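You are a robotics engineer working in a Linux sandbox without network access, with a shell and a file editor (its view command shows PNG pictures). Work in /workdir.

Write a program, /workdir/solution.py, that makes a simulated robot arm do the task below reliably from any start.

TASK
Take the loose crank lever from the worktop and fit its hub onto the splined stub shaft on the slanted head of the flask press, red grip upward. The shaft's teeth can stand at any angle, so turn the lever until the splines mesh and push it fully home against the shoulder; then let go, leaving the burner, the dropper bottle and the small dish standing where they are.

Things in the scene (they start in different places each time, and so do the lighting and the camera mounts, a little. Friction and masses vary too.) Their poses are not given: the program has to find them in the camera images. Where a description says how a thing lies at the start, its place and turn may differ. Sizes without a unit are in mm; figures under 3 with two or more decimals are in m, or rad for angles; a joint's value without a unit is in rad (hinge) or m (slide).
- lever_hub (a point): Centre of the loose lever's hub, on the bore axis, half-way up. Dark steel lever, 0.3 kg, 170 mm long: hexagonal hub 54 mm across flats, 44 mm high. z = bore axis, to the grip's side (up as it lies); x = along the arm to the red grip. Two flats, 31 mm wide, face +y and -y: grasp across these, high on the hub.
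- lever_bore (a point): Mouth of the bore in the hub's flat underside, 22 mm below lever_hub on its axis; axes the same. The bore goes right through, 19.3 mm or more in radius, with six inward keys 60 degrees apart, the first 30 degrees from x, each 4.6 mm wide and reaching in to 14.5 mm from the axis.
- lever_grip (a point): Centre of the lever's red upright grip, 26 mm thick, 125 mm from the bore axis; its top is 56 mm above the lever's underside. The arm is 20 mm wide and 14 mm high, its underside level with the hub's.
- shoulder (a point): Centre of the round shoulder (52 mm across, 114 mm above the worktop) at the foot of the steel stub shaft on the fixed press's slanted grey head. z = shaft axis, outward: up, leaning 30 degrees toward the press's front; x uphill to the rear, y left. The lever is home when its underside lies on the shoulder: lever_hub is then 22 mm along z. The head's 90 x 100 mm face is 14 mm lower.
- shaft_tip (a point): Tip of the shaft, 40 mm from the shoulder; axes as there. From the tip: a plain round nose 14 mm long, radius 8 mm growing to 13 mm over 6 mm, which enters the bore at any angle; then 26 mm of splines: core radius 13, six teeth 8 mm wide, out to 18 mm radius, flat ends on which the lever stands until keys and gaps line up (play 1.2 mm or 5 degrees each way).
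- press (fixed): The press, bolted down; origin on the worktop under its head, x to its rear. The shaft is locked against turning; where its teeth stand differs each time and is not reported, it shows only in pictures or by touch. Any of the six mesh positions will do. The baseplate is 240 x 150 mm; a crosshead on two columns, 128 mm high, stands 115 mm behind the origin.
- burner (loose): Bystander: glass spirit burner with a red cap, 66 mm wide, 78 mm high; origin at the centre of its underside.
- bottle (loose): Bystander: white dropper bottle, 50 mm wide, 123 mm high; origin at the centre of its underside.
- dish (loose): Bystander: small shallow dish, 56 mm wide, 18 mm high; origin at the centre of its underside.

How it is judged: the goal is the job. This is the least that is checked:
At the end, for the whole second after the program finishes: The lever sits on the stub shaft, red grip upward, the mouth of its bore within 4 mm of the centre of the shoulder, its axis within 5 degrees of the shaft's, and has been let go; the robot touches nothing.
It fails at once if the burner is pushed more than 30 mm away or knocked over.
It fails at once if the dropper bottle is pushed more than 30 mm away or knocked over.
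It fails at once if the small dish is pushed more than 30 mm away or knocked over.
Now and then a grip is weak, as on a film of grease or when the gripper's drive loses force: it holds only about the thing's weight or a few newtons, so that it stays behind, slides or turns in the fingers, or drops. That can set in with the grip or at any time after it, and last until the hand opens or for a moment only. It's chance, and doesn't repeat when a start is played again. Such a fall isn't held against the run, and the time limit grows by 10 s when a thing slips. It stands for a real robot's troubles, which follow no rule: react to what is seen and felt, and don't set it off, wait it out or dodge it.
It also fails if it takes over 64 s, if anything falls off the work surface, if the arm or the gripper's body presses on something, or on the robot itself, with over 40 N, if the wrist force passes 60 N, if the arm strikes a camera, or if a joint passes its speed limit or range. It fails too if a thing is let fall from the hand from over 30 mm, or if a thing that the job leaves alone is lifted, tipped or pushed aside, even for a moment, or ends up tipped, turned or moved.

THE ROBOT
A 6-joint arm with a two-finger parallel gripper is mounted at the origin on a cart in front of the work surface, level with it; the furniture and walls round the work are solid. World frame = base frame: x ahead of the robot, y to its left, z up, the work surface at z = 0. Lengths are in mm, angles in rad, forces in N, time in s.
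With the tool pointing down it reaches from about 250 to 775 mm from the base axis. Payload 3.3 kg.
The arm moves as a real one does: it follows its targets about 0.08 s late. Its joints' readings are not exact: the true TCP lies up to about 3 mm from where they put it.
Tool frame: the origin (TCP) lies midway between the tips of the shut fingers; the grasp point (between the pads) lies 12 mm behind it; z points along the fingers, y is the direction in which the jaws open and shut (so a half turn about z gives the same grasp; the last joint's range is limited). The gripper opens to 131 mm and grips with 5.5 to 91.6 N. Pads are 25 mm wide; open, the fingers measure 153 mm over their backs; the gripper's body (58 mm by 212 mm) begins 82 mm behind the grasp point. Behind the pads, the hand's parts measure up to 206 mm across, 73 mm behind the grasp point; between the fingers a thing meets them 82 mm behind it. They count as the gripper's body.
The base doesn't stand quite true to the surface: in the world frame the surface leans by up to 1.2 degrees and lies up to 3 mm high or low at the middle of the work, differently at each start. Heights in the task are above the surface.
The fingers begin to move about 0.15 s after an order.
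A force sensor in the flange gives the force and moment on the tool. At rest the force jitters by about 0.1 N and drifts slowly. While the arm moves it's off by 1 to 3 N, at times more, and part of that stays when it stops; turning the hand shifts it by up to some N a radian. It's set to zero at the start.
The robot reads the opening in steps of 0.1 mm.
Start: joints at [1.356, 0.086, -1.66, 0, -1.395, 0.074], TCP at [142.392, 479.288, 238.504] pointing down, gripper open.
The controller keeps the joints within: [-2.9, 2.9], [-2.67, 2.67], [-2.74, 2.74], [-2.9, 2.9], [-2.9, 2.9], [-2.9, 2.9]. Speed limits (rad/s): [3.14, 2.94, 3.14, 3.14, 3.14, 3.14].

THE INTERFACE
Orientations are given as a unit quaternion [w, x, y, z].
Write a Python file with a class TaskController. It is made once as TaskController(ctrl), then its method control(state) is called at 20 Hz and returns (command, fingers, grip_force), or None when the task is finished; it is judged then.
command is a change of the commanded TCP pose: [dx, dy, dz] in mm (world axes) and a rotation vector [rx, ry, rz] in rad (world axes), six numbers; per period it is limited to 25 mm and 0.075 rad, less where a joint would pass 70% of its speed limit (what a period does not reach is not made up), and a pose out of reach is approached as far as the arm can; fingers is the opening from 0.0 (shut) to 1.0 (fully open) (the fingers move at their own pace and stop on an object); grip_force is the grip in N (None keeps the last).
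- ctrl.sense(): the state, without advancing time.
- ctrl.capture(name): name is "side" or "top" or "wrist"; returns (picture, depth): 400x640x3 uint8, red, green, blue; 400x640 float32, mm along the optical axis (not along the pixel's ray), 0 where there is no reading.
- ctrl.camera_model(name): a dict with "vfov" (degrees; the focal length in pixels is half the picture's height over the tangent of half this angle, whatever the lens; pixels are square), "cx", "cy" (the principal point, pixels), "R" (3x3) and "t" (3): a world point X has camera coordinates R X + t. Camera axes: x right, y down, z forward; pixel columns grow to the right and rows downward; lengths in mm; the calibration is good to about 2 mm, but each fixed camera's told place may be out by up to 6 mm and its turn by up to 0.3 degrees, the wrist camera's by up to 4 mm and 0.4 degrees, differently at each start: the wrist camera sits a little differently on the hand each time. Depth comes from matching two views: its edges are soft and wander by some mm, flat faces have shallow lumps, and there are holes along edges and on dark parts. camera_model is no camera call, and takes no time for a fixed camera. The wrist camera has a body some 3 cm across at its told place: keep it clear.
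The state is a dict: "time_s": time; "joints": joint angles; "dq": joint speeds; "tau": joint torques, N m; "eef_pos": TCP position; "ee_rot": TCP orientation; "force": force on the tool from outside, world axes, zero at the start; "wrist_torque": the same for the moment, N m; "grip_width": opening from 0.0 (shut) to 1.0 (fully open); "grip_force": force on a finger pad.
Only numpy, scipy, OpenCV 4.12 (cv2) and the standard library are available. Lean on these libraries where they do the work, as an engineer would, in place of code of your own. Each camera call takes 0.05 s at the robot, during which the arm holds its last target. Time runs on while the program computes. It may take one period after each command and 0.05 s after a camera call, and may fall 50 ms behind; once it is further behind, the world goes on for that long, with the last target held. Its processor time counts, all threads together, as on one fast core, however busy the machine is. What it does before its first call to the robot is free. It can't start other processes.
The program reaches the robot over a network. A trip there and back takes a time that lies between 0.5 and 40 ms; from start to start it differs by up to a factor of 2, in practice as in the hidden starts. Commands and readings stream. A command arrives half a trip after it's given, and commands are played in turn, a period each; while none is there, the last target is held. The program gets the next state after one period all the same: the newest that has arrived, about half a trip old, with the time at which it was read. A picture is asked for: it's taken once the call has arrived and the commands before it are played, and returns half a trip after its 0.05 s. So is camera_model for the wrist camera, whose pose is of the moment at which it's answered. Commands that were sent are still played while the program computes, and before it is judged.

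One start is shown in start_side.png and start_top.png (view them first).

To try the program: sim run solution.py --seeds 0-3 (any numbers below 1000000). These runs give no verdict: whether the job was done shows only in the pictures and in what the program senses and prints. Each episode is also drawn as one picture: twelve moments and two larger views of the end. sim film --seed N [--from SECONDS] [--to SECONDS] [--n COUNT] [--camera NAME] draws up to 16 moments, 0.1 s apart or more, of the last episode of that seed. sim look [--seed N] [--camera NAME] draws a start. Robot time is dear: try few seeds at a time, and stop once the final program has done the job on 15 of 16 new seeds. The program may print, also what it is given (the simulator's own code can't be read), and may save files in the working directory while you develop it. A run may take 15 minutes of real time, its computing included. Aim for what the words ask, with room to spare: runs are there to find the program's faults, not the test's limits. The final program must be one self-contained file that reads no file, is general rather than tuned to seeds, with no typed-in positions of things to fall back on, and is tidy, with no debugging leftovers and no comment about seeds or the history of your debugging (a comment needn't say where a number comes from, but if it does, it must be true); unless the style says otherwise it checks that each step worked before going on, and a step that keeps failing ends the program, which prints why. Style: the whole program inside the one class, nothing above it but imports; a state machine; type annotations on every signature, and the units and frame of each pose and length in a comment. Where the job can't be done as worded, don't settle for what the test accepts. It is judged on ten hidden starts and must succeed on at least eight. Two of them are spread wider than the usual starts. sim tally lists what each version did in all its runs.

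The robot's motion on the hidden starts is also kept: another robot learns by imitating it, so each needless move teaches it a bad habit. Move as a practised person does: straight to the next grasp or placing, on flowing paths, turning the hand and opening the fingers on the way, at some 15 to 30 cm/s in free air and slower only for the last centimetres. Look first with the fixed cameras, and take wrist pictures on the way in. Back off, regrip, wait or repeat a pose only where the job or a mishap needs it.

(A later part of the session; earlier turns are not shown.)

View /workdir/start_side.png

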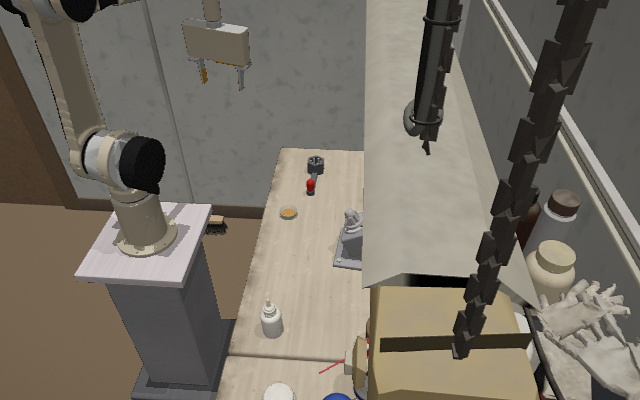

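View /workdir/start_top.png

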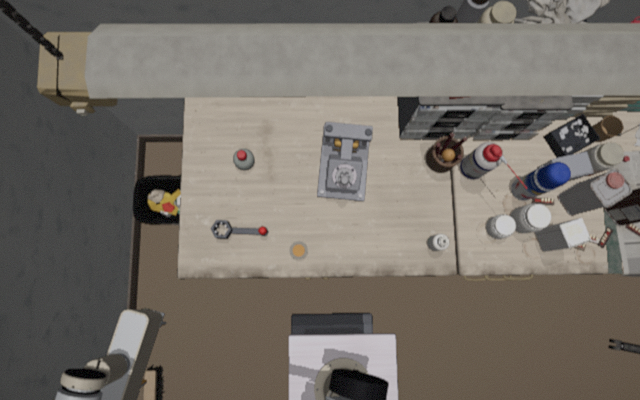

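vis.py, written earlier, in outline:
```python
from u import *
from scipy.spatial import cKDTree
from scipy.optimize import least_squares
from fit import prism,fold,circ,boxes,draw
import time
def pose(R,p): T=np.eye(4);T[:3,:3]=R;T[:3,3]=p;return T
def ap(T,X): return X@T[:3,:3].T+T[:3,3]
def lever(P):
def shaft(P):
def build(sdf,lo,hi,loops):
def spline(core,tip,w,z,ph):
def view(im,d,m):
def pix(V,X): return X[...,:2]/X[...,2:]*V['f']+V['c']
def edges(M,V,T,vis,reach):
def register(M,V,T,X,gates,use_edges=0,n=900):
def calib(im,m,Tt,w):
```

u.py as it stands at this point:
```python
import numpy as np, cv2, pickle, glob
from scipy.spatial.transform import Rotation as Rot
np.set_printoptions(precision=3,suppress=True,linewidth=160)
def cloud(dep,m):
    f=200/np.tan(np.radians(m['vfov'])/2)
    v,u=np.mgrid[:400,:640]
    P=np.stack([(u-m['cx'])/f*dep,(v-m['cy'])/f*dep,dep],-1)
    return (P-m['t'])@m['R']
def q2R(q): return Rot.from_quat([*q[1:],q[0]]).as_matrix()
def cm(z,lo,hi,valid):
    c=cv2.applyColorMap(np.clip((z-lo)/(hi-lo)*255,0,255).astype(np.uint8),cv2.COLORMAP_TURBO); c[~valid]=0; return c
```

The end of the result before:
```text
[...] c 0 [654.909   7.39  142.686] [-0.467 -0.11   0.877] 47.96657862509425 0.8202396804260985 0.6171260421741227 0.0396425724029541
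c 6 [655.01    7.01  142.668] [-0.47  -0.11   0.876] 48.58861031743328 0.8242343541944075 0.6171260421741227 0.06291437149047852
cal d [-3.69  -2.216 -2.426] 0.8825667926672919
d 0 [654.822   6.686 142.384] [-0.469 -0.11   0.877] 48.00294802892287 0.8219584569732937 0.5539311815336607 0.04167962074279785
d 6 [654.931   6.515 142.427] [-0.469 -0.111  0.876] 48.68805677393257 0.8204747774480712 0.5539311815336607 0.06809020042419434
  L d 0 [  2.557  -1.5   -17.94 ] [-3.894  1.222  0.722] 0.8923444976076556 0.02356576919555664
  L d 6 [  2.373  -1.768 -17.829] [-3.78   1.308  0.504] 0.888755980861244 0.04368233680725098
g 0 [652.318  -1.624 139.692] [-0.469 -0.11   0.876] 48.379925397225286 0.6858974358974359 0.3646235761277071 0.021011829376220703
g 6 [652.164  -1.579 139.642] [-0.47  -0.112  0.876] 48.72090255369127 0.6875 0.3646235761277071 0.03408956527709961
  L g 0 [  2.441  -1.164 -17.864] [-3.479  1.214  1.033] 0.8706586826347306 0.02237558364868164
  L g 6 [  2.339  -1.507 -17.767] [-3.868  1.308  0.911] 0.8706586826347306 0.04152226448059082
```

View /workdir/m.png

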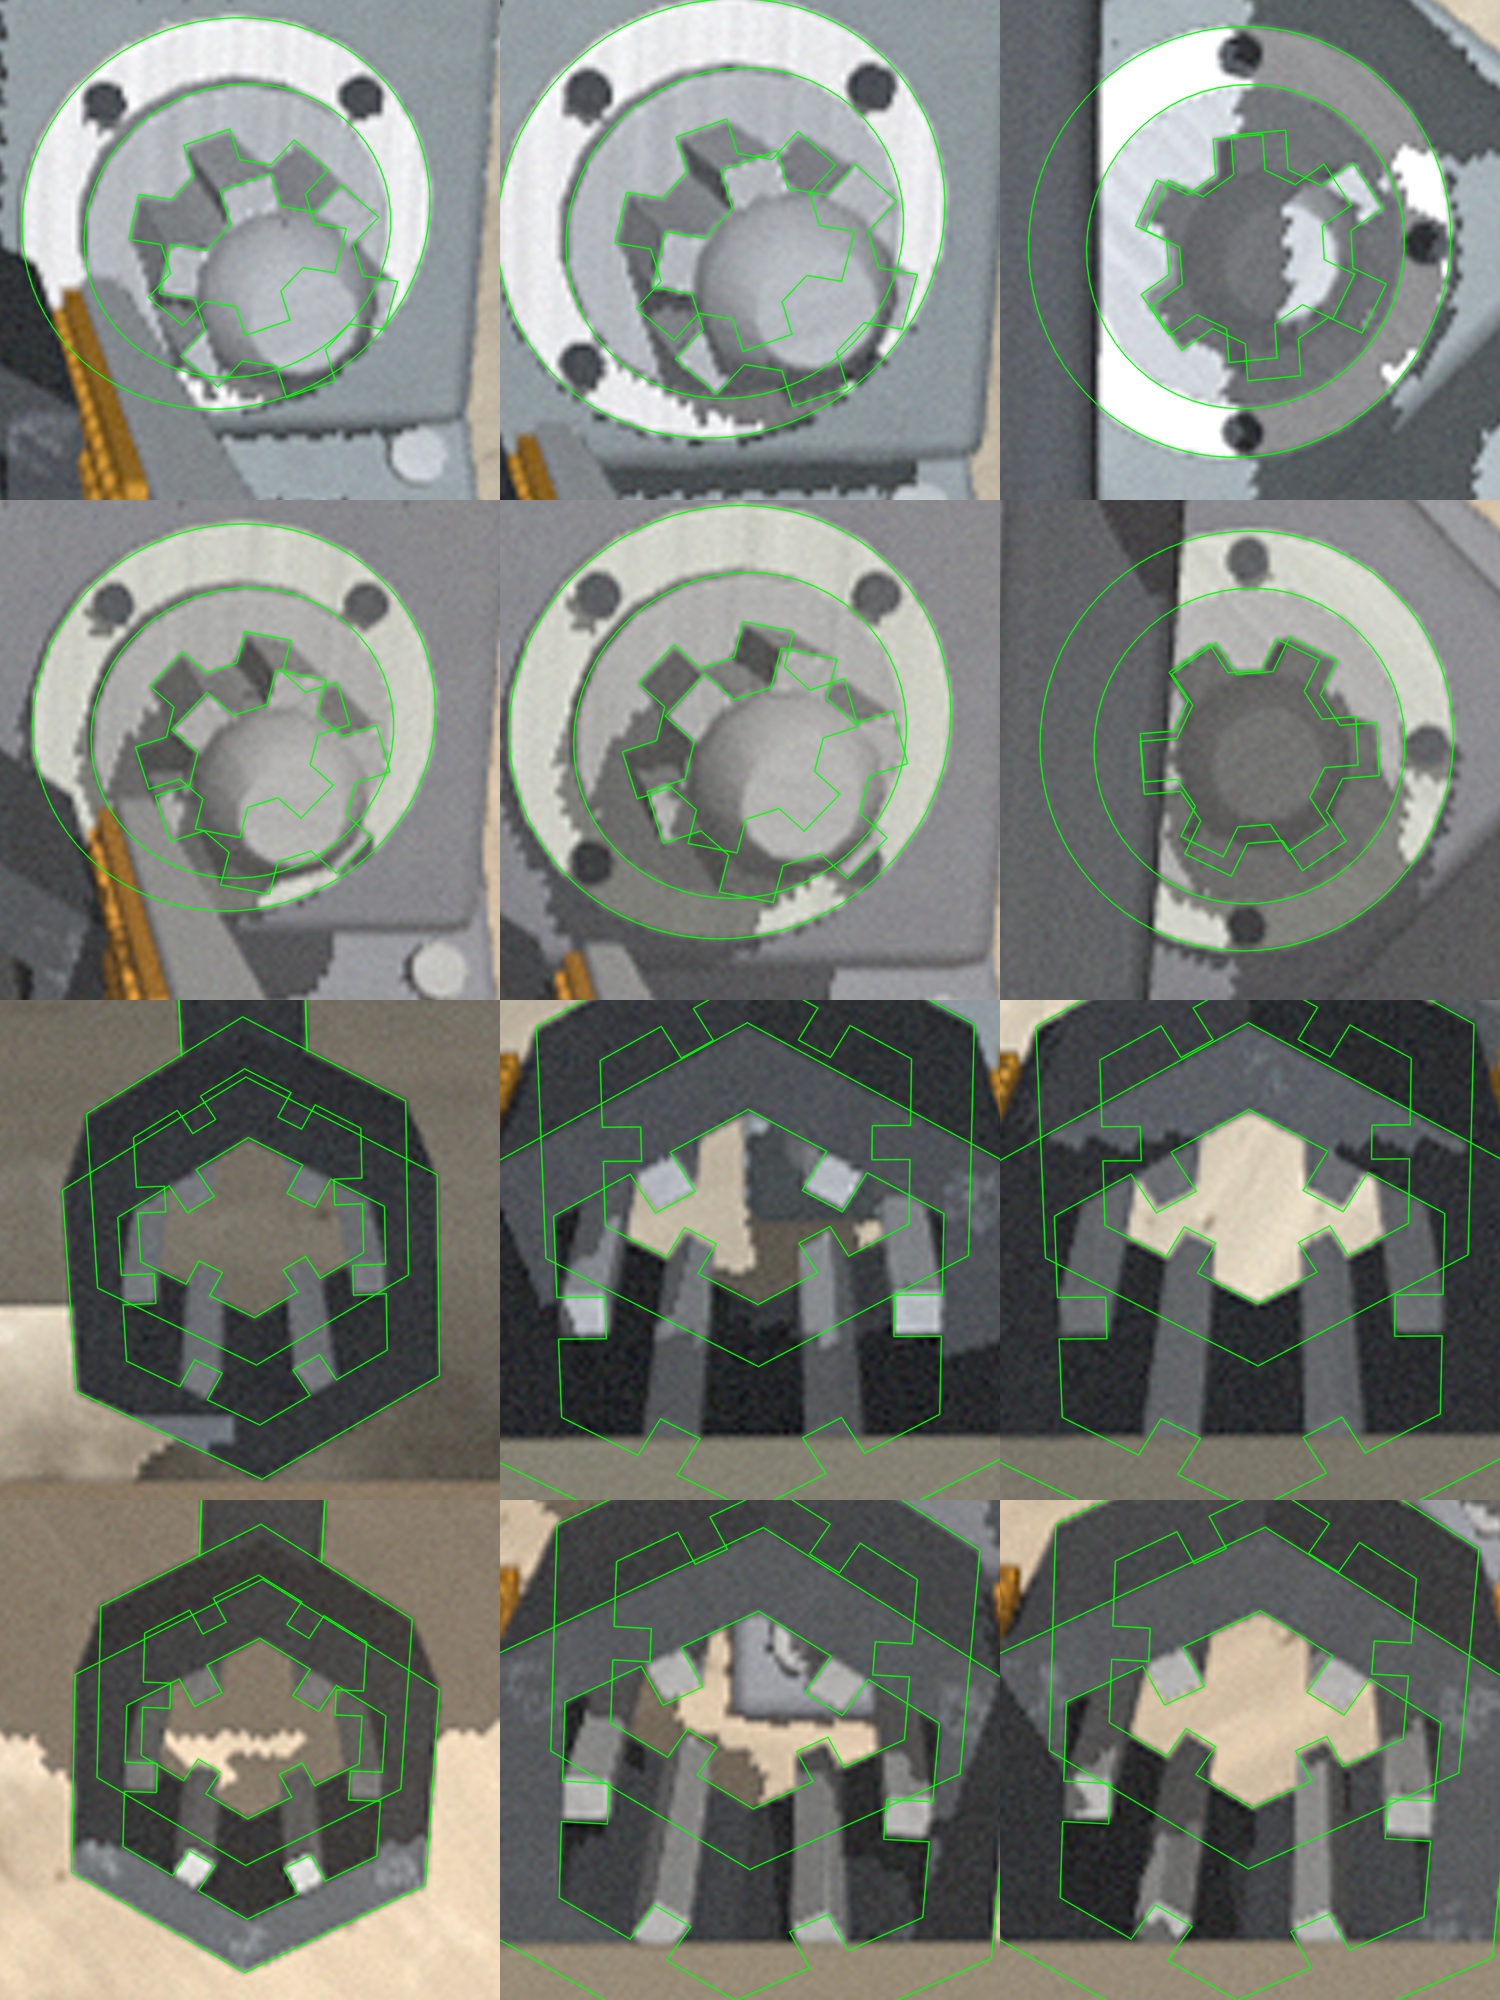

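```bash
cd /workdir; cat > t1.py <<'E'
from vis import *
def dcal(V,Tt,w):
    L=ap(inv(Tt)@V['T'],V['X']); L=L[(abs(L[:,2]+27)<15)&(abs(L[:,0])<22)&(abs(abs(L[:,1])-w/2-3)<13)]
    x=np.percentile(L[:,0],85); F=L[abs(L[:,0]-x+12)<6]
    ys=[np.median(F[s*F[:,1]>0,1]) for s in (1,-1)]
    S=L[(abs(L[:,1]-np.mean(ys))>w/2+3)&(L[:,0]>x-4)]
    return np.array([x,np.median(S[:,0]),np.mean(ys),ys[0]-ys[1]-w,len(S)])
for f in sorted(glob.glob('d/p0*')):
    a=pickle.load(open(f,'rb')); Tt=pose(q2R(a['st']['ee_rot']),a['st']['eef_pos']); print(dcal(view(*a['wrist']),Tt,131))
for k,f in enumerate(sorted(glob.glob('d/p1*'))):
    log,pics,info=pickle.load(open(f,'rb')); pl,lv,pr,top=info; A=[];b=[]
    for tag,im,d,m,st,_ in pics:
        V=view(im,d,m); Tt=pose(q2R(st['ee_rot']),st['eef_pos'])
        if tag[0]=='l': print(tag,dcal(V,Tt,st['grip_width']*131))
        if tag in 'cdg':
            T=inv(V['T'])@pose(Rot.from_euler('ZY',[pr[2],-np.pi/6]).as_matrix(),[pr[0],pr[1],pl@[pr[0],pr[1],1]+114]); t=time.time()
            L=ap(inv(T),V['X']); k_=(np.hypot(L[:,0],L[:,1])<30)&(L[:,2]>10)&(L[:,2]<55); top_=L[k_]; top_=top_[top_[:,2]>np.percentile(top_[:,2],97)-3]
            T=T@pose(np.eye(3),np.median(top_,0)-[0,0,39.5])@pose(Rot.from_euler('z',[19.7,48.6][k],True).as_matrix(),[0,0,0])
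            L=ap(inv(T),V['X']); X=V['X'][(np.hypot(L[:,0],L[:,1])<42)&(L[:,2]>-20)&(L[:,2]<46)]
            T,q=register(SH,V,T,X,[2,2,1.5,1.5]+[.8]*10,6); A.append(np.c_[np.eye(3),Tt[:3,:2]]); b.append(ap(V['T']@T,np.array([0,0,20])))
    A=np.vstack(A);b=np.concatenate(b); x=np.linalg.lstsq(A,b)[0]; print('delta',x[3:],A@x-b)
E
OMP_NUM_THREADS=1 python3 t1.py
```

```text
[ 10.199  10.49    1.572   0.126 131.   ]
[ 12.497  12.698   0.527   0.609 134.   ]
[ 10.451  10.694  -2.325   0.514 126.   ]
[  9.37    9.465   1.269   0.076 141.   ]
l170 [ 10.231  10.291   1.825   0.381 139.   ]
l100 [ 10.306  10.288   1.67    0.231 148.   ]
l70 [ 10.262  10.307   1.662   0.344 146.   ]
l20 [ 10.168  10.169   1.664   0.181 141.   ]
delta [-2.143  1.181] [-0.049 -0.27   0.008  0.039  0.273  0.01   0.01  -0.003 -0.018]
l170 [ 11.082  11.086  -2.192   0.095 134.   ]
l100 [ 10.987  11.072  -2.208   0.283 130.   ]
l70 [ 10.978  11.007  -1.98    0.218 140.   ]
l20 [ 11.003  11.011  -2.102   0.256 139.   ]
delta [-1.364 -2.364] [-0.005 -0.235 -0.209  0.086  0.252  0.067 -0.08  -0.017  0.143]
```

```bash
cd /workdir; cat > t2.py <<'E'
from vis import *
log,pics,info=pickle.load(open(sorted(glob.glob('d/p1*'))[0],'rb'))
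ax=np.array([-0.482,0.102,0.87]); sh=np.array([585.9,-27,136.66])-26*ax+[-1.5,1,0]
R=Rot.from_euler('z',np.arctan2(-.102-0.009,.482)).as_matrix(); o=np.zeros((500,750),np.float32); o2=np.full((400,750),255,np.uint8)
for tag,im,d,m,st,_ in pics:
    if tag in 'abcdeg':
        P=cloud(d,m)[d>0]; P=P[((P-st['eef_pos'])@q2R(st['ee_rot']))[:,2]>22]; L=(P-sh)@R+[0,0,114]; L=L[(abs(L[:,0]-50)<149)&(abs(L[:,1])<99)&(L[:,2]<155)&(L[:,2]>-4)]
        np.maximum.at(o,((250-L[:,1]*2.5).astype(int),(250+L[:,0]*2.5).astype(int)),L[:,2]); o2[(389-L[:,2]*2.5).astype(int),(250+L[:,0]*2.5).astype(int)]=0
o=np.vstack([cm(cv2.dilate(o,np.ones((2,2))),0,150,o>-1),cv2.cvtColor(o2,8)])
for x in range(-100,200,50): cv2.line(o,(250+int(x*2.5),0),(250+int(x*2.5),900),(0,0,255)); cv2.putText(o,str(x),(252+int(x*2.5),520),0,.5,(0,0,255))
cv2.imwrite('m.png',o)
E
python3 t2.py
```

View /workdir/m.png

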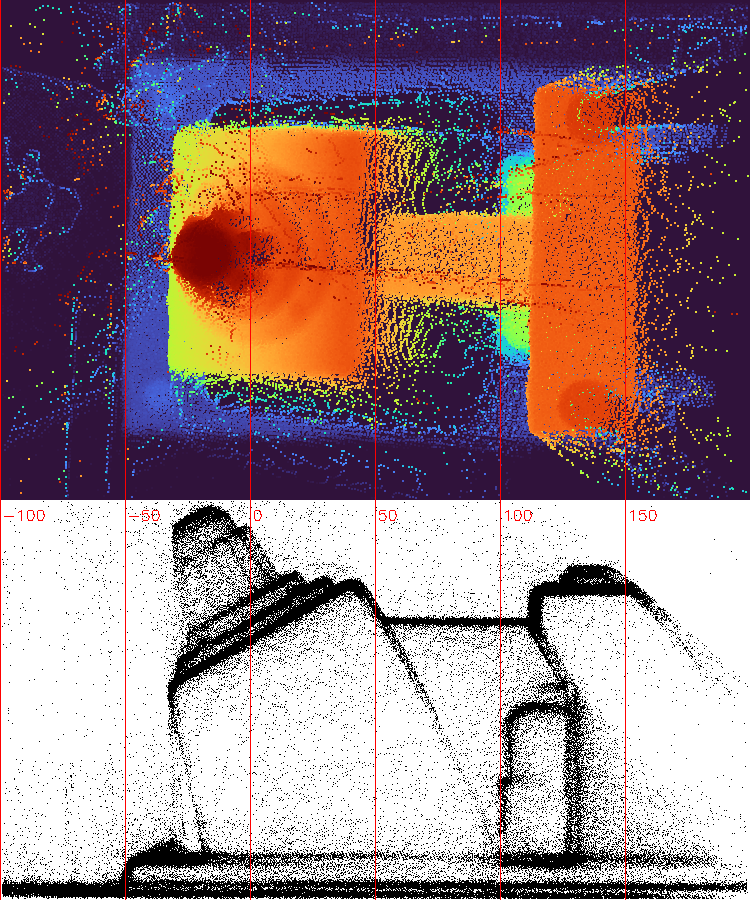

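```bash
cd /workdir; cat > solution.py <<'E'
from __future__ import annotations

from dataclasses import dataclass
from enum import Enum
from typing import Any, Callable, Generator

import cv2
import numpy as np
from scipy import ndimage
from scipy.interpolate import BPoly
from scipy.spatial import cKDTree
from scipy.spatial.transform import Rotation, Slerp


class TaskController:
    """Fits the crank lever onto the splined shaft of the flask press.

    Units: mm, rad, N, s. A pose is a 4x4 matrix that maps its own frame into the world
    frame, unless its comment names another parent frame.
      tool frame:  origin at the TCP, z along the fingers, y along the jaws, camera on the +x side.
      lever frame: origin at the mouth of the bore, z up the bore, x toward the red grip.
      press frame: origin at the centre of the shoulder, z out along the shaft, x uphill.
      shaft frame: the press frame turned about z until x points at a tooth. The splines
                   mesh where the lever's x points at a tooth.
    """

    Command = tuple[np.ndarray, float, float]
    Steps = Generator[Command, None, "TaskController.State"]

    class State(Enum):
        """Each working state is run by the method it names, which returns the next state."""

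        SURVEY = "_survey"
        APPROACH = "_approach"
        GRASP = "_grasp"
        CARRY = "_carry"
        ALIGN = "_align"
        INSERT = "_insert"
        RELEASE = "_release"
        RECOVER = "_recover"
        DONE = "done"
        FAILED = "failed"

    @dataclass
    class Model:
        """A rigid shape in its own frame, mm."""

        distance: Callable[[np.ndarray], np.ndarray]  # signed distance of points from the surface
        points: np.ndarray  # samples of the surface
        normals: np.ndarray  # unit normals at the samples
        edges: np.ndarray  # samples of the sharp edges
        tangents: np.ndarray  # unit directions of the edges

    @dataclass
    class View:
        """One picture with its geometry."""

        colour: np.ndarray  # RGB, float32
        depth: np.ndarray  # mm along the optical axis, 0 where unknown
        focal: float  # pixels
        centre: np.ndarray  # principal point, pixels
        camera: np.ndarray  # pose of the camera
        points: np.ndarray  # the pixels with depth, world frame, mm
        pixels: tuple[np.ndarray, np.ndarray]  # their rows and columns

    PERIOD = 0.05  # s
    SPEED = 280.0  # mm/s, top speed in free air
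    ACCELERATION = 900.0  # mm/s^2
    TURN_RATE = 1.35  # rad/s
    MAX_OPENING = 131.0  # mm
    OPENING = 88.0  # mm, jaws round the hub
    HUB_WIDTH = 54.0  # mm across flats
    PAD_HALF_WIDTH = 12.5  # mm
    GRIP_FORCE = 70.0  # N
    GRASP_HEIGHT = 18.0  # mm, TCP above the lever's underside
    GRIP_RADIUS = 125.0  # mm, bore axis to red grip
    SHOULDER_HEIGHT = 114.0  # mm above the worktop
    SHAFT_LEAN = np.pi / 6  # rad from the worktop's normal
    SHAFT_LENGTH = 40.0  # mm, press frame z of the tip
    TEETH_TOP = 26.0  # mm, press frame z of the teeth's ends
    PITCH = np.pi / 3  # rad between teeth
    CELL = 5.0  # mm, cell of the obstacle map
    MAP_REACH = 1000.0  # mm, the obstacle map spans this far each way in world x and y
    MAX_ENTRIES = 5  # times a state may be entered
    UP = np.array([0.0, 0.0, 1.0])

    def __init__(self, ctrl: Any) -> None:
        self.ctrl = ctrl
        self.lever_model = self._make_lever_model()
        self.shaft_model = self._make_shaft_model()
        self.now: dict[str, Any] = {}  # newest robot state
        self.target = np.eye(4)  # commanded tool pose
        self.velocity = np.zeros(3)  # of the commanded TCP, world frame, mm/s
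        self.opening = self.MAX_OPENING  # commanded, mm
        self.mount = np.eye(4)  # wrist camera pose in the tool frame
        self.worktop = np.eye(4)  # pose of the work surface: z is its normal
        self.obstacles = np.zeros((1, 1))  # highest world z round each map cell, mm
        self.lever = np.eye(4)  # pose of the lever where it was last seen at rest
        self.held = np.eye(4)  # lever pose in the tool frame
        self.press = np.eye(4)  # pose of the press frame
        self.shaft = np.eye(4)  # pose of the shaft frame
        self.heading = 0.0  # rad, press frame: the way the tool's x points on arrival
        self.trouble = ""  # the last thing that went wrong
        self.entries = dict.fromkeys(self.State, 0)
        self.state = self.State.SURVEY
        self.steps = self._survey()

    # ---------------------------------------------------------------- state machine

    def control(self, state: dict[str, Any]) -> Command | None:
        self.now = state
        while self.state not in (self.State.DONE, self.State.FAILED):
            try:
                return next(self.steps)
            except StopIteration as finished:
                self._enter(finished.value)
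        print("Lever fitted." if self.state is self.State.DONE else f"Giving up: {self.trouble}.")
        return None

    def _enter(self, state: State) -> None:
        self.entries[state] += 1
        self.state = state if self.entries[state] <= self.MAX_ENTRIES else self.State.FAILED
        if self.state not in (self.State.DONE, self.State.FAILED):
            self.steps = getattr(self, state.value)()

    def _because(self, trouble: str, state: State) -> State:
        """Records and reports a mishap, and passes on the state that deals with it."""
        self.trouble = trouble
        print(f"{self.now['time_s']:.1f} s: {trouble}")
        return state

    def _survey(self) -> Steps:
        """Finds worktop, press, lever and obstacles from above; calibrates the wrist camera."""
        if self.entries[self.State.SURVEY] == 0:
            self.target = self._tool()
            self._calibrate_wrist()
        top = self._look_from("top")
        self.worktop = self._find_worktop(top)
        press, lever = self._find_press(top), self._find_lever(top)
        if press is None or lever is None:
            yield self._move_to(self.target)
            return self._because(f"no {'press' if press is None else 'lever'} in sight", self.State.SURVEY)
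        self.press, self.lever = press, lever
        self._map_obstacles(top)
        return self.State.APPROACH

    def _approach(self) -> Steps:
        """Moves in over the hub and measures the lever on the way."""
        grasp = self._plan_grasp()
        self.opening = self.OPENING
        axis = self.lever[:3, 2]
        way = self._unit(np.cross(axis, np.cross(grasp[:3, 3] - self.target[:3, 3], axis)))
        arrival = self._unit(0.55 * way - axis)
        lookout = self._shifted(grasp, 90 * axis - 18 * way)
        yield from self._follow(self._clear_path(lookout, None, arrival, 90.0, False))
        view = self._look_from_wrist()
        lever = self._measure_lever(view, self.lever)
        if lever is None:
            return self._because("the lever is not where it was expected", self.State.RECOVER)
        self.lever = lever
        return self.State.GRASP

    def _grasp(self) -> Steps:
        """Descends round the hub and closes on its flats."""
        grasp = self.lever @ np.linalg.inv(self.held)
        rest = self._force()
        for pose in self._path(grasp, None, -self.lever[:3, 2], 0.0, turn_share=0.5):
            yield self._move_to(pose)
            if np.linalg.norm(self._force() - rest) > 15:
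                return self._because("the fingers met something on the way down", self.State.RECOVER)
        self.opening = 0.0
        for _ in range(20):
            yield self._move_to(self.target)
            if self.now["grip_force"] > 0.5 * self.GRIP_FORCE:
                break
        if not self._holding():
            return self._because("the hub is not between the fingers", self.State.RECOVER)
        return self.State.CARRY

    def _carry(self) -> Steps:
        """Takes the lever to a pose beside the shaft's tip, where the camera sees both."""
        lookout = self._shaft_lookout(self.heading)
        arrival = self._unit(self.press[:3, 3] + 60 * self.press[:3, 2] - (lookout @ self.held)[:3, 3])
        for pose in self._clear_path(lookout, self.UP, arrival, 25.0, True):
            yield self._move_to(pose)
            if not self._holding():
                return self._because("the lever slipped out of the fingers", self.State.RECOVER)
        return self.State.ALIGN

    def _align(self) -> Steps:
        """Measures hub and teeth in one picture and brings the bore over the tip, turned to mesh."""
        view = self._look_from_wrist()
        tool = view.camera @ np.linalg.inv(self.mount)
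        shaft = self._measure_shaft(view)
        lever = self._measure_lever(view, tool @ self.held, in_hand=True)
        if lever is None:
            return self._because("the lever has moved in the fingers", self.State.RECOVER)
        if shaft is None:
            yield self._move_to(self.target)
            return self._because("the shaft could not be measured", self.State.ALIGN)
        self.held = np.linalg.inv(tool) @ lever
        turn = self._yaw(np.linalg.inv(shaft) @ lever)
        self.shaft = shaft @ self._pose(yaw=self.PITCH * round(turn / self.PITCH))
        entry = self.shaft @ self._pose((0, 0, self.SHAFT_LENGTH + 3)) @ np.linalg.inv(self.held)
        for pose in self._path(entry, None, -self.shaft[:3, 2], 45.0, turn_share=0.9):
            yield self._move_to(pose)
            if not self._holding():
                return self._because("the lever slipped out of the fingers", self.State.RECOVER)
        return self.State.INSERT

    def _insert(self) -> Steps:
        """Slides the hub home, yielding to side loads and turning it while it stands on the teeth."""
        to_shaft = np.linalg.inv(self.shaft)
        mouth = (to_shaft @ self.target @ self.held)[:3, 3]  # commanded, shaft frame, mm
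        rest = self._force()
        for _ in range(200):
            force = to_shaft[:3, :3] @ (self._force() - rest)  # shaft frame, N
            seen = (to_shaft @ self._tool() @ self.held)[:3, 3]  # measured, shaft frame, mm
            if force[2] > 10:
                break
            gap = mouth[2] - (self.TEETH_TOP if mouth[2] > self.TEETH_TOP - 3.5 else 0.0)
            mouth[2] -= self.PERIOD * np.clip(6 * gap, 12, 45)
            yield self._move_to(self.shaft @ self._pose(mouth) @ np.linalg.inv(self.held))
        for _ in range(10):
            yield self._move_to(self.target)
        return self.State.RELEASE

    def _release(self) -> Steps:
        """Lets go, withdraws along the shaft and checks that the lever is home."""
        self.opening = self.OPENING
        for _ in range(20):
            yield self._move_to(self.target)
            if self._width() > self.HUB_WIDTH + 6:
                break
        yield from self._follow(self._path(self._shifted(self.target, 65 * self.shaft[:3, 2]), None, None, 0.0))
        lever = self._measure_lever(self._look_from_wrist(), self.shaft)
        if lever is None:
            return self._because("the lever is not on the shaft", self.State.RECOVER)
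        self.lever = lever
        return self.State.DONE

    def _recover(self) -> Steps:
        for _ in range(30):
            yield self._move_to(self.target)
        self._look_from_wrist()
        self._look_from("top")
        return self.State.FAILED

    # ---------------------------------------------------------------- robot

    def _tool(self) -> np.ndarray:
        """The measured tool pose."""
        return self._rigid(Rotation.from_quat(self.now["ee_rot"], scalar_first=True).as_matrix(), self.now["eef_pos"])

    def _force(self) -> np.ndarray:
        """The force on the tool, world frame, N."""
        return np.array(self.now["force"])

    def _width(self) -> float:
        """The measured opening, mm."""
        return self.now["grip_width"] * self.MAX_OPENING

    def _holding(self) -> bool:
        return abs(self._width() - self.HUB_WIDTH) < 4

    def _move_to(self, pose: np.ndarray) -> Command:
        """The command that takes the target to a tool pose in one period."""
        shift = pose[:3, 3] - self.target[:3, 3]  # world frame, mm
        turn = Rotation.from_matrix(pose[:3, :3] @ self.target[:3, :3].T).as_rotvec()  # world frame, rad
        self.target, self.velocity = pose, shift / self.PERIOD
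        return np.r_[shift, turn], self.opening / self.MAX_OPENING, self.GRIP_FORCE

    def _follow(self, path: np.ndarray) -> Generator[Command, None, None]:
        for pose in path:
            yield self._move_to(pose)

    # ---------------------------------------------------------------- planning

    def _path(self, goal: np.ndarray, leave: np.ndarray | None, arrive: np.ndarray | None, end_speed: float,
              arch: float = 0.0, turn_share: float = 1.0) -> np.ndarray:
        """Tool poses, one a period, on a smooth curve from the present target and speed to the goal.

        leave, arrive: unit directions at the ends, world frame (None: as it is moving, or straight).
        end_speed: mm/s. arch: mm by which the middle is raised. turn_share: part of the time
        in which the hand turns.
        """
        start, end = self.target[:3, 3], goal[:3, 3]
        span, speed = np.linalg.norm(end - start), np.linalg.norm(self.velocity)
        straight = self._unit(end - start)
        if leave is None or speed > 20:
            leave = self.velocity / speed if speed > 20 else straight
        lead = min(0.4 * span, 110.0)  # mm
        first, last = start + lead * leave, end - lead * (straight if arrive is None else arrive)
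        knots = np.array([start, first, (first + last) / 2 + 8 / 3 * arch * self.UP, last, end])
        curve = BPoly(knots[:, None], [0, 1])(np.linspace(0, 1, 300))
        arc = np.r_[0, np.cumsum(np.linalg.norm(np.diff(curve, axis=0), axis=1))]  # mm

        turns = Rotation.from_matrix([self.target[:3, :3], goal[:3, :3]])
        angle = (turns[1] * turns[0].inv()).magnitude()
        pace = np.minimum(np.sqrt(speed**2 + 2 * self.ACCELERATION * arc), self.SPEED)  # mm/s
        pace = np.minimum(pace, np.sqrt(end_speed**2 + self.ACCELERATION * (arc[-1] - arc)))
        clock = np.r_[0, np.cumsum(2 * np.diff(arc) / (pace[1:] + pace[:-1] + 1e-6))]  # s
        duration = max(clock[-1], max(1.5 * angle / self.TURN_RATE, np.sqrt(angle)) / turn_share, self.PERIOD)
        count = int(np.ceil(duration / self.PERIOD))
        phase = np.arange(1, count + 1) / count
        done = np.interp(phase * clock[-1], clock, arc)
        turned = np.minimum(phase / turn_share, 1.0)
        poses = np.tile(np.eye(4), (count, 1, 1))
        poses[:, :3, 3] = np.column_stack([np.interp(done, arc, column) for column in curve.T])
        poses[:, :3, :3] = Slerp([0, 1], turns)(np.clip(turned**2 * (3 - 2 * turned), 0, 1)).as_matrix()
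        return poses

    def _clear_path(self, goal: np.ndarray, leave: np.ndarray | None, arrive: np.ndarray | None,
                    end_speed: float, loaded: bool) -> np.ndarray:
        """The flattest of a few arches to the goal that passes over the obstacles."""
        best, least = None, np.inf
        for arch in (0.0, 25.0, 50.0, 80.0):  # mm
            path = self._path(goal, leave, arrive, end_speed, arch)
            overlap = self._overlap(path, loaded)
            if overlap < least:
                best, least = path, overlap
            if overlap == 0:
                break
        return best

    def _overlap(self, tools: np.ndarray, loaded: bool) -> float:
        """How deep (mm) the hand, and the lever if loaded, dip into the obstacle map at these tool poses."""
        jaw = (self.HUB_WIDTH if loaded else self.OPENING) / 2 + 11  # mm, backs of the fingers
        body = [(x, y, 0) for x in (-12, 12) for y in (-jaw, jaw)]  # tool frame, mm
        body += [(x, y, -85) for x in (-29, 29) for y in np.linspace(-106, 106, 7)]
        if loaded:
            underside = [(x, 0, 0) for x in np.linspace(-30, 140, 8)] + [(0, 27, 0), (0, -27, 0)]  # lever frame, mm
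            body += list(self._apply(self.held, np.array(underside)))
        points = (np.array(body) @ tools[:, :3, :3].transpose(0, 2, 1) + tools[:, None, :3, 3]).reshape(-1, 3)
        return max(0.0, float(np.max(self.obstacles[self._cells(points)] - points[:, 2])))

    def _plan_grasp(self) -> np.ndarray:
        """Picks the way round to hold the hub and the heading at the press; returns the grasp pose.

        The choice is the least turning that keeps the wrist in range and clear of the obstacles
        whichever way the teeth turn out to stand.
        """
        options = []
        for side in (0.0, np.pi):
            self.held = np.linalg.inv(self._pose((0, 0, self.GRASP_HEIGHT), side) @ np.diag([1.0, -1, -1, 1]))
            grasp = self.lever @ np.linalg.inv(self.held)
            bearing = np.arctan2(grasp[1, 3], grasp[0, 3])
            wrist = self._wrap(self._yaw(grasp) - bearing)  # rad, minus the last joint's angle
            turn_in = abs(bearing + wrist - self._yaw(self.target))
            for heading in np.radians([0, -30, 30, -60, -100]):
                turn_out = abs(self._yaw(self.press) + heading - bearing - wrist)
                meshed = [self.press @ self._pose((0, 0, z), heading + side + turn) @ np.linalg.inv(self.held)
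                          for turn in np.linspace(-0.6, 0.6, 7) for z in (0, self.SHAFT_LENGTH)]
                risk = self._overlap(np.array(meshed + [self._shaft_lookout(heading)]), True)
                cost = turn_in + turn_out + 1.5 * abs(heading) + risk + 100 * (max(abs(wrist) + 0.2, turn_in, turn_out) > 2.9)
                options.append((cost, self.held, heading, grasp))
        _, self.held, self.heading, grasp = min(options, key=lambda option: option[0])
        return grasp

    def _shaft_lookout(self, heading: float) -> np.ndarray:
        """The tool pose, short of the shaft and to its left, that shows the shaft beside the lever."""
        aside = 58.0 if heading > -1.2 else -58.0  # mm
        height = self.SHAFT_LENGTH + 22 + self.GRASP_HEIGHT  # mm, press frame
        return self.press @ self._pose(yaw=heading) @ self._pose((-32, aside, height)) @ np.diag([1.0, -1, -1, 1])

    def _map_obstacles(self, view: View) -> None:
        """Maps all that stands on the worktop, with a margin, but for the lever and the press's head."""
        height = self._apply(np.linalg.inv(self.worktop), view.points)[:, 2]
        points = view.points[(height > 9) & (height < 400)]
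        local = self._apply(np.linalg.inv(self.press), points)
        points = points[(np.hypot(local[:, 0], local[:, 1]) > 75) | (local[:, 2] < -60)]
        points = points[self._lever_distance(self._apply(np.linalg.inv(self.lever), points)) > 15]
        points = points[np.hypot(points[:, 0], points[:, 1]) > 250]
        points = points[cKDTree(points).query(points, 5)[0][:, -1] < 9]
        size = int(2 * self.MAP_REACH / self.CELL)
        grid = np.full((size, size), -1000.0, np.float32)
        np.maximum.at(grid, self._cells(points), points[:, 2] + 12)
        self.obstacles = cv2.dilate(grid, cv2.getStructuringElement(cv2.MORPH_ELLIPSE, (11, 11)))

    def _cells(self, points: np.ndarray) -> tuple[np.ndarray, np.ndarray]:
        """The obstacle map's indices under world points."""
        return tuple((np.clip(points[:, :2] + self.MAP_REACH, 0, 2 * self.MAP_REACH - 1) / self.CELL).astype(int).T)

    # ---------------------------------------------------------------- cameras

    def _view(self, name: str, lens: dict[str, Any], stride: int) -> View:
        """Takes a picture; its points are left in the camera frame."""
        colour, depth = self.ctrl.capture(name)
        focal = depth.shape[0] / 2 / np.tan(np.radians(lens["vfov"]) / 2)
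        rows, columns = (stride * index for index in np.nonzero(depth[::stride, ::stride]))
        rays = np.column_stack([(columns - lens["cx"]) / focal, (rows - lens["cy"]) / focal, np.ones(len(rows))])
        return self.View(colour.astype(np.float32), depth, focal, np.array([lens["cx"], lens["cy"]]), np.eye(4),
                         rays * depth[rows, columns, None], (rows, columns))

    def _look_from(self, name: str) -> View:
        """A picture from a fixed camera."""
        lens = self.ctrl.camera_model(name)
        view = self._view(name, lens, 1)
        view.camera = np.linalg.inv(self._rigid(lens["R"], lens["t"]))
        view.points = self._apply(view.camera, view.points)
        return view

    def _look_from_wrist(self) -> View:
        """A picture from the wrist camera."""
        view = self._view("wrist", self.wrist_lens, 2)
        self.now = self.ctrl.sense()
        view.camera = self._tool() @ self.mount
        view.points = self._apply(view.camera, view.points)
        return view

    def _calibrate_wrist(self) -> None:
        """Corrects the wrist camera's told place on the hand by where it sees the open fingers."""
        self.wrist_lens = lens = self.ctrl.camera_model("wrist")
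        self.mount = np.linalg.inv(self._rigid(lens["R"], lens["t"]) @ self._tool())
        x, y, z = self._apply(self.mount, self._view("wrist", lens, 1).points).T  # tool frame, mm
        fingers = (abs(z + 27) < 15) & (abs(x) < 22) & (abs(abs(y) - self._width() / 2 - 3) < 13)
        x, y = x[fingers], y[fingers]
        error_x = np.percentile(x, 85) - self.PAD_HALF_WIDTH
        pads = abs(x - error_x) < 6
        error_y = (np.median(y[pads & (y > 0)]) + np.median(y[pads & (y < 0)])) / 2
        self.mount[:2, 3] -= (error_x, error_y)

    def _project(self, view: View, points: np.ndarray) -> tuple[np.ndarray, np.ndarray]:
        """Pixel places (column, row) and depths (mm) of world points."""
        local = self._apply(np.linalg.inv(view.camera), points)
        return local[..., :2] / local[..., 2:] * view.focal + view.centre, local[..., 2]

    def _depth_excess(self, view: View, points: np.ndarray) -> np.ndarray:
        """How far (mm) the seen surface lies behind each world point; NaN where nothing is known."""
        pixel, depth = self._project(view, points)
        seen = ndimage.map_coordinates(view.depth, [pixel[..., 1], pixel[..., 0]], order=0)
        return np.where(seen > 0, seen - depth, np.nan)

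    # ---------------------------------------------------------------- coarse search

    def _find_worktop(self, view: View) -> np.ndarray:
        """The pose of the plane that most points near world z = 0 lie on."""
        points = view.points[::5]
        points = points[(abs(points[:, 2]) < 25) & self._in_reach(points)]
        terms = np.column_stack([points[:, :2], np.ones(len(points))])
        inliers = np.ones(len(points), bool)
        for tolerance in (12, 7, 5, 5):  # mm
            plane = np.linalg.lstsq(terms[inliers], points[inliers, 2], rcond=None)[0]
            inliers = abs(terms @ plane - points[:, 2]) < tolerance
        return self._rigid(Rotation.from_rotvec([plane[1], -plane[0], 0]).as_matrix(), plane[2] * self.UP)

    @staticmethod
    def _in_reach(points: np.ndarray) -> np.ndarray:
        """Which world points lie in front of the robot's cart and not far beyond its reach."""
        return (points[:, 0] > 200) & (np.hypot(points[:, 0], points[:, 1]) < 880)

    def _match(self, view: View, template: np.ndarray, spots: np.ndarray) -> tuple[float, np.ndarray]:
        """Sets a template (points, mm, z above the worktop) on each spot and turns it about its origin.

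        spots: (x, y) in the worktop frame, mm. Returns the least mean depth error (mm) and its pose.
        """
        def best(places: np.ndarray, yaws: np.ndarray) -> tuple[float, np.ndarray, float]:
            turned = template @ Rotation.from_euler("z", yaws[:, None]).as_matrix().transpose(0, 2, 1)
            points = turned + np.pad(places, ((0, 0), (0, 1)))[:, None, None]
            excess = self._depth_excess(view, self._apply(self.worktop, points))
            errors = np.where(excess > -200, np.minimum(abs(excess), 25), 10).mean(-1)
            place, yaw = np.unravel_index(errors.argmin(), errors.shape)
            return errors.min(), places[place], yaws[yaw]

        _, spot, yaw = best(spots, np.radians(np.arange(0, 360, 3)))
        around = np.mgrid[-7.5:8:2.5, -7.5:8:2.5].reshape(2, -1).T
        error, spot, yaw = best(spot + around, yaw + np.radians(np.arange(-5, 6)))
        return error, self.worktop @ self._pose((*spot, 0), yaw)

    def _find_press(self, view: View) -> np.ndarray | None:
        """The press pose, found by trying its outline on every peak as high as the shaft's tip."""
        local = self._apply(np.linalg.inv(self.worktop), view.points)
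        height = np.zeros_like(view.depth)
        height[view.pixels] = local[:, 2]
        height = cv2.medianBlur(height, 3)
        peak = (height == cv2.dilate(height, np.ones((11, 11)))) & (height > 125) & (height < 165)
        spots = local[peak[view.pixels] & self._in_reach(view.points), :2]
        if len(spots) == 0:
            return None
        # Template frame: on the worktop under the shoulder, x to the rear, mm.
        slant = self._rigid(Rotation.from_euler("y", -self.SHAFT_LEAN).as_matrix(), self.SHOULDER_HEIGHT * self.UP)
        head = [(x, y, -14) for x in (-33, 0, 33) for y in (-40, 40)] + [(0, 0, 36), (22, 0, 0), (0, 22, 0), (0, -22, 0)]
        frame = [(x, y, 120) for x in (122, 145) for y in (-60, -30, 0, 30, 60)] + [(x, 0, 107) for x in (70, 95)]
        plate = [(x, y, 12) for x in (-30, 0, 30) for y in (-66, 66)] + [(-58, y, 0) for y in (-40, 0, 40)]
        tip = np.array([-17.0, 0, 0])
        error, pose = self._match(view, np.vstack([self._apply(slant, np.array(head)), frame, plate]) - tip, spots)
        return pose @ self._pose(-tip) @ slant if error < 11 else None

    def _find_lever(self, view: View) -> np.ndarray | None:
        """The lever pose, found by trying its outline round every low red patch."""
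        local = self._apply(np.linalg.inv(self.worktop), view.points)
        red, green, blue = view.colour[view.pixels].T
        grip = (red > 1.8 * np.maximum(green, blue)) & (red > 40) & (local[:, 2] > 5) & (local[:, 2] < 70)
        grip &= self._in_reach(view.points)
        mask = np.zeros(view.depth.shape, np.uint8)
        mask[view.pixels] = grip
        labels = cv2.connectedComponents(cv2.dilate(mask, np.ones((3, 3))))[1][view.pixels] * grip
        spots = [local[labels == label, :2].mean(0) for label in np.flatnonzero(np.bincount(labels) > 8) if label]
        if not spots:
            return None
        template = np.vstack([self._circle(23, 40, 12), self._circle(42, 0, 12)[1:],  # lever frame, mm
                              [(x, 0, 13) for x in range(40, 105, 10)], [(self.GRIP_RADIUS, 0, 52)]])
        error, pose = self._match(view, template - (self.GRIP_RADIUS, 0, 0), np.array(spots))
        return pose @ self._pose((-self.GRIP_RADIUS, 0, 0)) if error < 9 else None

    # ---------------------------------------------------------------- fine measurement

    def _measure_lever(self, view: View, guess: np.ndarray, in_hand: bool = False) -> np.ndarray | None:
        """The lever pose near a guess, or None if the picture does not bear it out."""
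        x, y, z = self._apply(np.linalg.inv(guess), view.points).T
        points = view.points[(abs(x - 55) < 105) & (abs(y) < (23 if in_hand else 45)) & (z > 10) & (z < 70)]
        if len(points) < 200:
            return None
        pose, _ = self._register(self.lever_model, view, points, guess, (3, 2, 1.5) if in_hand else (8, 8, 6, 4, 3, 2, 2, 1.5))
        pose, share = self._register(self.lever_model, view, points, pose, (0.8,) * 6, use_edges=True)
        return pose if share > 0.55 else None

    def _measure_shaft(self, view: View) -> np.ndarray | None:
        """The shaft pose near the press pose, or None if the picture does not bear it out."""
        local = self._apply(np.linalg.inv(self.press), view.points)
        near = local[(np.hypot(local[:, 0], local[:, 1]) < 30) & (local[:, 2] > 10) & (local[:, 2] < 54)]
        if len(near) < 50:
            return None
        tip = np.median(near[near[:, 2] > np.percentile(near[:, 2], 97) - 3], axis=0)
        pose = self.press @ self._pose(tip - self.SHAFT_LENGTH * self.UP)
        x, y, z = self._apply(np.linalg.inv(pose), view.points).T
        points = view.points[(np.hypot(x, y) < 42) & (z > -20) & (z < 46)]
        pose, _ = self._register(self.shaft_model, view, points, pose, (2, 2, 1.5, 1.5))
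        local = self._apply(np.linalg.inv(pose), points)
        local = local[(np.hypot(local[:, 0], local[:, 1]) < 22) & (local[:, 2] < 30)]
        yaws = np.linspace(0, self.PITCH, 15, endpoint=False)
        misfit = [np.minimum(abs(self._shaft_distance(local @ self._pose(yaw=yaw)[:3, :3])), 2.5).mean() for yaw in yaws]
        pose = pose @ self._pose(yaw=yaws[np.argmin(misfit)])
        pose, share = self._register(self.shaft_model, view, points, pose, (0.8,) * 7, use_edges=True)
        return pose if share > 0.6 else None

    def _register(self, model: Model, view: View, points: np.ndarray, pose: np.ndarray,
                  scales: tuple[float, ...], use_edges: bool = False) -> tuple[np.ndarray, float]:
        """Robust ICP of the model's camera-facing side on world points, and on the picture's edges if asked.

        scales: the error (mm) at which a point's weight halves, one for each round.
        Returns the pose and the share of the points that lie on the model.
        """
        points = points[::len(points) // (700 if use_edges else 350) + 1]
        eye = self._apply(np.linalg.inv(pose), view.camera[:3, 3])  # model frame, mm
        facing = np.sum(self._unit(eye - model.points) * model.normals, axis=1) > 0.05
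        surface, normals = model.points[facing], model.normals[facing]
        tree = cKDTree(surface, balanced_tree=False, compact_nodes=False)
        if use_edges:
            sight = model.edges[:, None] + np.arange(1, 50, 2.5)[:, None] * self._unit(eye - model.edges)[:, None]
            visible = model.distance(sight).min(axis=1) > -0.05
            visible &= ~(self._depth_excess(view, self._apply(pose, model.edges)) < -15)
        share = 0.0
        for scale in scales:
            local = self._apply(np.linalg.inv(pose), points)
            gap, nearest = tree.query(local, distance_upper_bound=4 * scale + 1)
            local, nearest, gap = local[gap < np.inf], nearest[gap < np.inf], gap[gap < np.inf]
            offset = local - surface[nearest]
            direction = np.where(gap[:, None] > 1.5, self._unit(offset), normals[nearest])
            error = np.sum(offset * direction, axis=1)
            weight = 1 / (1 + (error / scale) ** 2)
            share = np.sum(abs(error) < 1.5) / len(points)
            if use_edges:
                edges = model.edges[visible]
                across, miss, trust = self._seek_edges(view, pose, edges, model.tangents[visible])
                local, direction = np.vstack([local, edges]), np.vstack([direction, across])
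                error, weight = np.r_[error, miss], np.r_[weight, 6 * trust / (1 + (miss / 0.5) ** 2)]
            jacobian = np.hstack([direction, np.cross(local, direction) / 50])
            step = np.linalg.solve(jacobian.T @ (jacobian * weight[:, None]) + 0.5 * np.eye(6), jacobian.T @ (weight * error))
            step *= 1.4 if scale > 1 else 1.0
            pose = pose @ self._rigid(Rotation.from_rotvec(step[3:] / 50).as_matrix(), step[:3])
        return pose, share

    def _seek_edges(self, view: View, pose: np.ndarray, edges: np.ndarray,
                    tangents: np.ndarray) -> tuple[np.ndarray, np.ndarray, np.ndarray]:
        """Looks across each model edge for the nearest step in colour.

        Returns the direction searched (model frame), the distance to the step (mm) and its trust (0 to 1).
        """
        pixel, depth = self._project(view, self._apply(pose, edges))
        normal = self._unit(self._project(view, self._apply(pose, edges + tangents))[0] - pixel)[:, ::-1] * (1, -1)
        offsets = np.arange(-3, 3.1, 0.5)  # pixels
        probes = (pixel[:, None] + offsets[:, None] * normal[:, None]).astype(np.float32)
        profile = cv2.remap(view.colour, probes, None, cv2.INTER_LINEAR, borderMode=cv2.BORDER_REPLICATE)
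        contrast, offsets = np.linalg.norm(profile[:, 2:] - profile[:, :-2], axis=2), offsets[1:-1]
        top = 1 + np.argmax((np.sqrt(contrast) * np.exp(-offsets**2 / 8))[:, 1:-1], axis=1)
        before, peak, after = (contrast[np.arange(len(top)), top + k] for k in (-1, 0, 1))
        trust = np.clip((peak - 6) / 14, 0, 1) * (peak >= np.maximum(before, after))
        found = offsets[top] + 0.25 * (after - before) / np.maximum(2 * peak - before - after, 1e-3)
        across = np.column_stack([normal, -np.sum(normal * (pixel - view.centre), axis=1) / view.focal])
        return across @ view.camera[:3, :3].T @ pose[:3, :3], (trust > 0) * found * depth / view.focal, trust

    # ---------------------------------------------------------------- shapes (own frames, mm)

    def _lever_distance(self, points: np.ndarray) -> np.ndarray:
        x, y, z = np.moveaxis(points, -1, 0)
        radial, lateral = self._fold(x, y, self.PITCH / 2)
        bore = np.minimum(19.3 - radial, np.maximum(14.5 - radial, lateral - 2.3))
        hub = self._extrude(np.maximum(radial - self.HUB_WIDTH / 2, bore), z, 0, 44)
        arm = self._extrude(np.maximum(abs(y) - 10, abs(x - 75) - 50), z, 0, 14)
        grip = self._extrude(np.hypot(x - self.GRIP_RADIUS, y) - 8, z, 5, 51) - 5
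        return np.minimum.reduce([hub, arm, grip])

    def _shaft_distance(self, points: np.ndarray) -> np.ndarray:
        x, y, z = np.moveaxis(points, -1, 0)
        radius = np.hypot(x, y)
        radial, lateral = self._fold(x, y, 0.0)
        taper = (6 * (radius - 8) - 5 * (self.SHAFT_LENGTH - z)) / np.hypot(6, 5)
        core = self._extrude(np.maximum(radius - 13, taper), z, -5, self.SHAFT_LENGTH)
        teeth = self._extrude(np.maximum(radial - 18, lateral - 4), z, -5, self.TEETH_TOP)
        shoulder, collar = self._extrude(radius - 26, z, -20, 0), self._extrude(radius - 35.5, z, -20, -8)
        return np.minimum.reduce([core, teeth, shoulder, collar, z + 14])

    def _make_lever_model(self) -> Model:
        key = [(19.3, -2.3), (14.5, -2.3), (14.5, 2.3), (19.3, 2.3), (19.3, 11.14)]
        outlines = [self._circle(31.18, z, 6) for z in (0, 44)] + [self._sixfold(key, z, self.PITCH / 2) for z in (0, 44)]
        outlines.append(np.array([(28, 10, 14), (112, 10, 14), (112, -10, 14), (28, -10, 14)]))
        return self._make_model(self._lever_distance, (-33, -29, -1.3), (141, 29, 58), outlines)

    def _make_shaft_model(self) -> Model:
        tooth = [(12.4, -4), (18, -4), (18, 4), (12.4, 4)]
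        outlines = [self._circle(26, 0, 60), self._circle(35.5, -8, 80)]
        outlines += [self._sixfold(tooth, z, 0.0) for z in (0, self.TEETH_TOP)]
        return self._make_model(self._shaft_distance, (-44, -44, -15.3), (44, 44, 42), outlines)

    def _make_model(self, distance: Callable[[np.ndarray], np.ndarray], low: tuple[float, ...],
                    high: tuple[float, ...], outlines: list[np.ndarray]) -> Model:
        """Samples a shape's surface between two corners, and its edges from closed outlines."""
        grid = np.stack(np.meshgrid(*(np.arange(a, b, 1.2) for a, b in zip(low, high))), -1).reshape(-1, 3)
        grid = grid[abs(distance(grid)) < 0.6]
        normals = self._unit(np.column_stack([distance(grid + e) - distance(grid - e) for e in 0.01 * np.eye(3)]))
        edges, tangents = [], []
        for outline in outlines:
            for start, end in zip(outline, np.roll(outline, -1, axis=0)):
                count = max(1, round(np.linalg.norm(end - start) / 2.5))
                edges += [start + (end - start) * (k + 0.5) / count for k in range(count)]
                tangents += [self._unit(end - start)] * count
        return self.Model(distance, grid - normals * distance(grid)[:, None], normals, np.array(edges), np.array(tangents))

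    def _fold(self, x: np.ndarray, y: np.ndarray, phase: float) -> tuple[np.ndarray, np.ndarray]:
        """Distances along and from the nearest of six spokes, the first at the angle phase."""
        angle = (np.arctan2(y, x) - phase + self.PITCH / 2) % self.PITCH - self.PITCH / 2
        radius = np.hypot(x, y)
        return radius * np.cos(angle), radius * abs(np.sin(angle))

    def _sixfold(self, corners: list[tuple[float, float]], z: float, phase: float) -> np.ndarray:
        """The outline made of six turned copies of some corners."""
        points = np.array([(x, y, z) for x, y in corners])
        return np.vstack([self._apply(self._pose(yaw=phase + k * self.PITCH), points) for k in range(6)])

    @staticmethod
    def _extrude(section: np.ndarray, z: np.ndarray, bottom: float, top: float) -> np.ndarray:
        """Signed distance from a prism, given that from its section."""
        beyond = np.maximum(bottom - z, z - top)
        return np.minimum(np.maximum(section, beyond), 0) + np.hypot(np.maximum(section, 0), np.maximum(beyond, 0))

    @staticmethod
    def _circle(radius: float, z: float, count: int) -> np.ndarray:
        angle = np.linspace(0, 2 * np.pi, count, endpoint=False)
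        return np.column_stack([radius * np.cos(angle), radius * np.sin(angle), np.full(count, z)])

    # ---------------------------------------------------------------- poses

    @staticmethod
    def _rigid(rotation: np.ndarray, position: Any) -> np.ndarray:
        pose = np.eye(4)
        pose[:3, :3], pose[:3, 3] = rotation, position
        return pose

    def _pose(self, position: Any = (0, 0, 0), yaw: float = 0.0) -> np.ndarray:
        """A pose at a position, turned about z."""
        cos, sin = np.cos(yaw), np.sin(yaw)
        return self._rigid(np.array([[cos, -sin, 0], [sin, cos, 0], [0, 0, 1]]), position)

    def _shifted(self, pose: np.ndarray, shift: np.ndarray) -> np.ndarray:
        """A pose moved in its parent frame."""
        return self._pose(shift) @ pose

    @staticmethod
    def _apply(pose: np.ndarray, points: np.ndarray) -> np.ndarray:
        return points @ pose[:3, :3].T + pose[:3, 3]

    @staticmethod
    def _yaw(pose: np.ndarray) -> float:
        """The bearing of a pose's x axis in its parent frame."""
        return float(np.arctan2(pose[1, 0], pose[0, 0]))

    @staticmethod
    def _wrap(angle: float) -> float:
        return (angle + np.pi) % (2 * np.pi) - np.pi

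    @staticmethod
    def _unit(vectors: np.ndarray) -> np.ndarray:
        return vectors / (np.linalg.norm(vectors, axis=-1, keepdims=True) + 1e-9)
E
cat > wrap.txt <<'E'


import pickle as _pk, time as _tm, os as _os
_Base = TaskController
class _Ctrl:
    def __init__(s, c, o): s.c=c; s.o=o
    def sense(s): return s.c.sense()
    def camera_model(s, n): return s.c.camera_model(n)
    def capture(s, n):
        a=s.c.sense(); r=s.c.capture(n); b=s.c.sense()
        s.o.pics.append(dict(name=n,im=r[0],d=r[1],a=a,b=b,state=s.o.state.name,mount=s.o.mount.copy(),lens=None if n=='wrist' else s.c.camera_model(n))); return r
class TaskController(_Base):
    def __init__(s, ctrl):
        s.pics=[]; s.log=[]; s.ev=[]; s.shares=[]
        super().__init__(_Ctrl(ctrl,s)); np.set_printoptions(precision=2,suppress=True)
    def _enter(s, st):
        s.ev.append((s.now['time_s'],st.name)); super()._enter(st)
    def _register(s,*a,**k):
        r=super()._register(*a,**k)
        if k.get('use_edges'): s.shares.append(round(float(r[1]),2)); s.pics[-1].setdefault('fits',[]).append(('lever' if a[0] is s.lever_model else 'shaft',r[0],a[1].camera,r[1]))
        return r
    def control(s, st):
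        try: r=super().control(st)
        except Exception:
            import traceback; print(traceback.format_exc()); r=None
        s.log.append(dict(st=st,target=s.target.copy(),state=s.state.name,held=s.held.copy(),shaft=s.shaft.copy(),lever=s.lever.copy(),press=s.press.copy()))
        r=s.inject(r)
        if r is None:
            print(' '.join('%s@%.1f'%(n,t) for t,n in s.ev)); h=np.diag([1,-1,-1,1])@s.held; e=np.linalg.inv(s.shaft)@s.lever
            eu=lambda T: Rotation.from_matrix(T[:3,:3]).as_euler('ZYX',True)
            fn='/workdir/d/r_%d_%d.pkl'%(_tm.time()%100000,s.log[0]['press'][0,3])
            print('held',h[:3,3],eu(h),'final',e[:3,3],eu(e),'shares',s.shares,'head %.0f'%np.degrees(s.heading),fn[9:])
            _pk.dump(dict(log=s.log,pics=s.pics,lens=s.wrist_lens,worktop=s.worktop,obst=s.obstacles),open(fn,'wb'))
        return r
    def inject(s,r): return r
E
cat > dev.sh <<'E'
#!/bin/bash
cat solution.py wrap.txt $2 > dev.py; sim run dev.py --seeds $1 | grep -v 'drawn\|printed:' | sed 's/(forces smoothed.*limit)//'
E
chmod +x dev.sh
cat > t3.py <<'E'
from u import *; import time
from solution import TaskController as T
class C:
    def __init__(s,o): s.o=o
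    def capture(s,n): return s.o[n][:2]
    def camera_model(s,n): return s.o[n][2]
    def sense(s): return s.o['st']
for f in sorted(glob.glob('d/p0*')):
    o=pickle.load(open(f,'rb')); c=T(C(o)); t=time.time(); r=c.control(o['st']); print(c.state,time.time()-t,c.lever[:3,3],c._yaw(c.lever),c.press[:3,3],c._yaw(c.press),c.heading,c.held[0,0])
E
OMP_NUM_THREADS=1 python3 t3.py
```

```text
State.APPROACH 0.4982271194458008 [384.391 375.155   1.236] 0.08725861753275631 [608.236 -26.152 111.272] -0.2850297937366338 0.0 1.0
State.APPROACH 0.26216983795166016 [368.87  279.536  -4.328] 0.5411470102596098 [563.255  24.025 113.593] 0.07014034823110536 0.0 1.0
State.APPROACH 0.5072147846221924 [391.216 189.399   3.401] 0.8203818685438315 [661.649  15.787 112.104] 0.17131577744054205 0.0 1.0
State.APPROACH 0.464245080947876 [397.68  258.259   2.75 ] 0.41881246995056864 [ 444.187 -132.537  110.967] -0.27122550513327814 0.0 1.0
```

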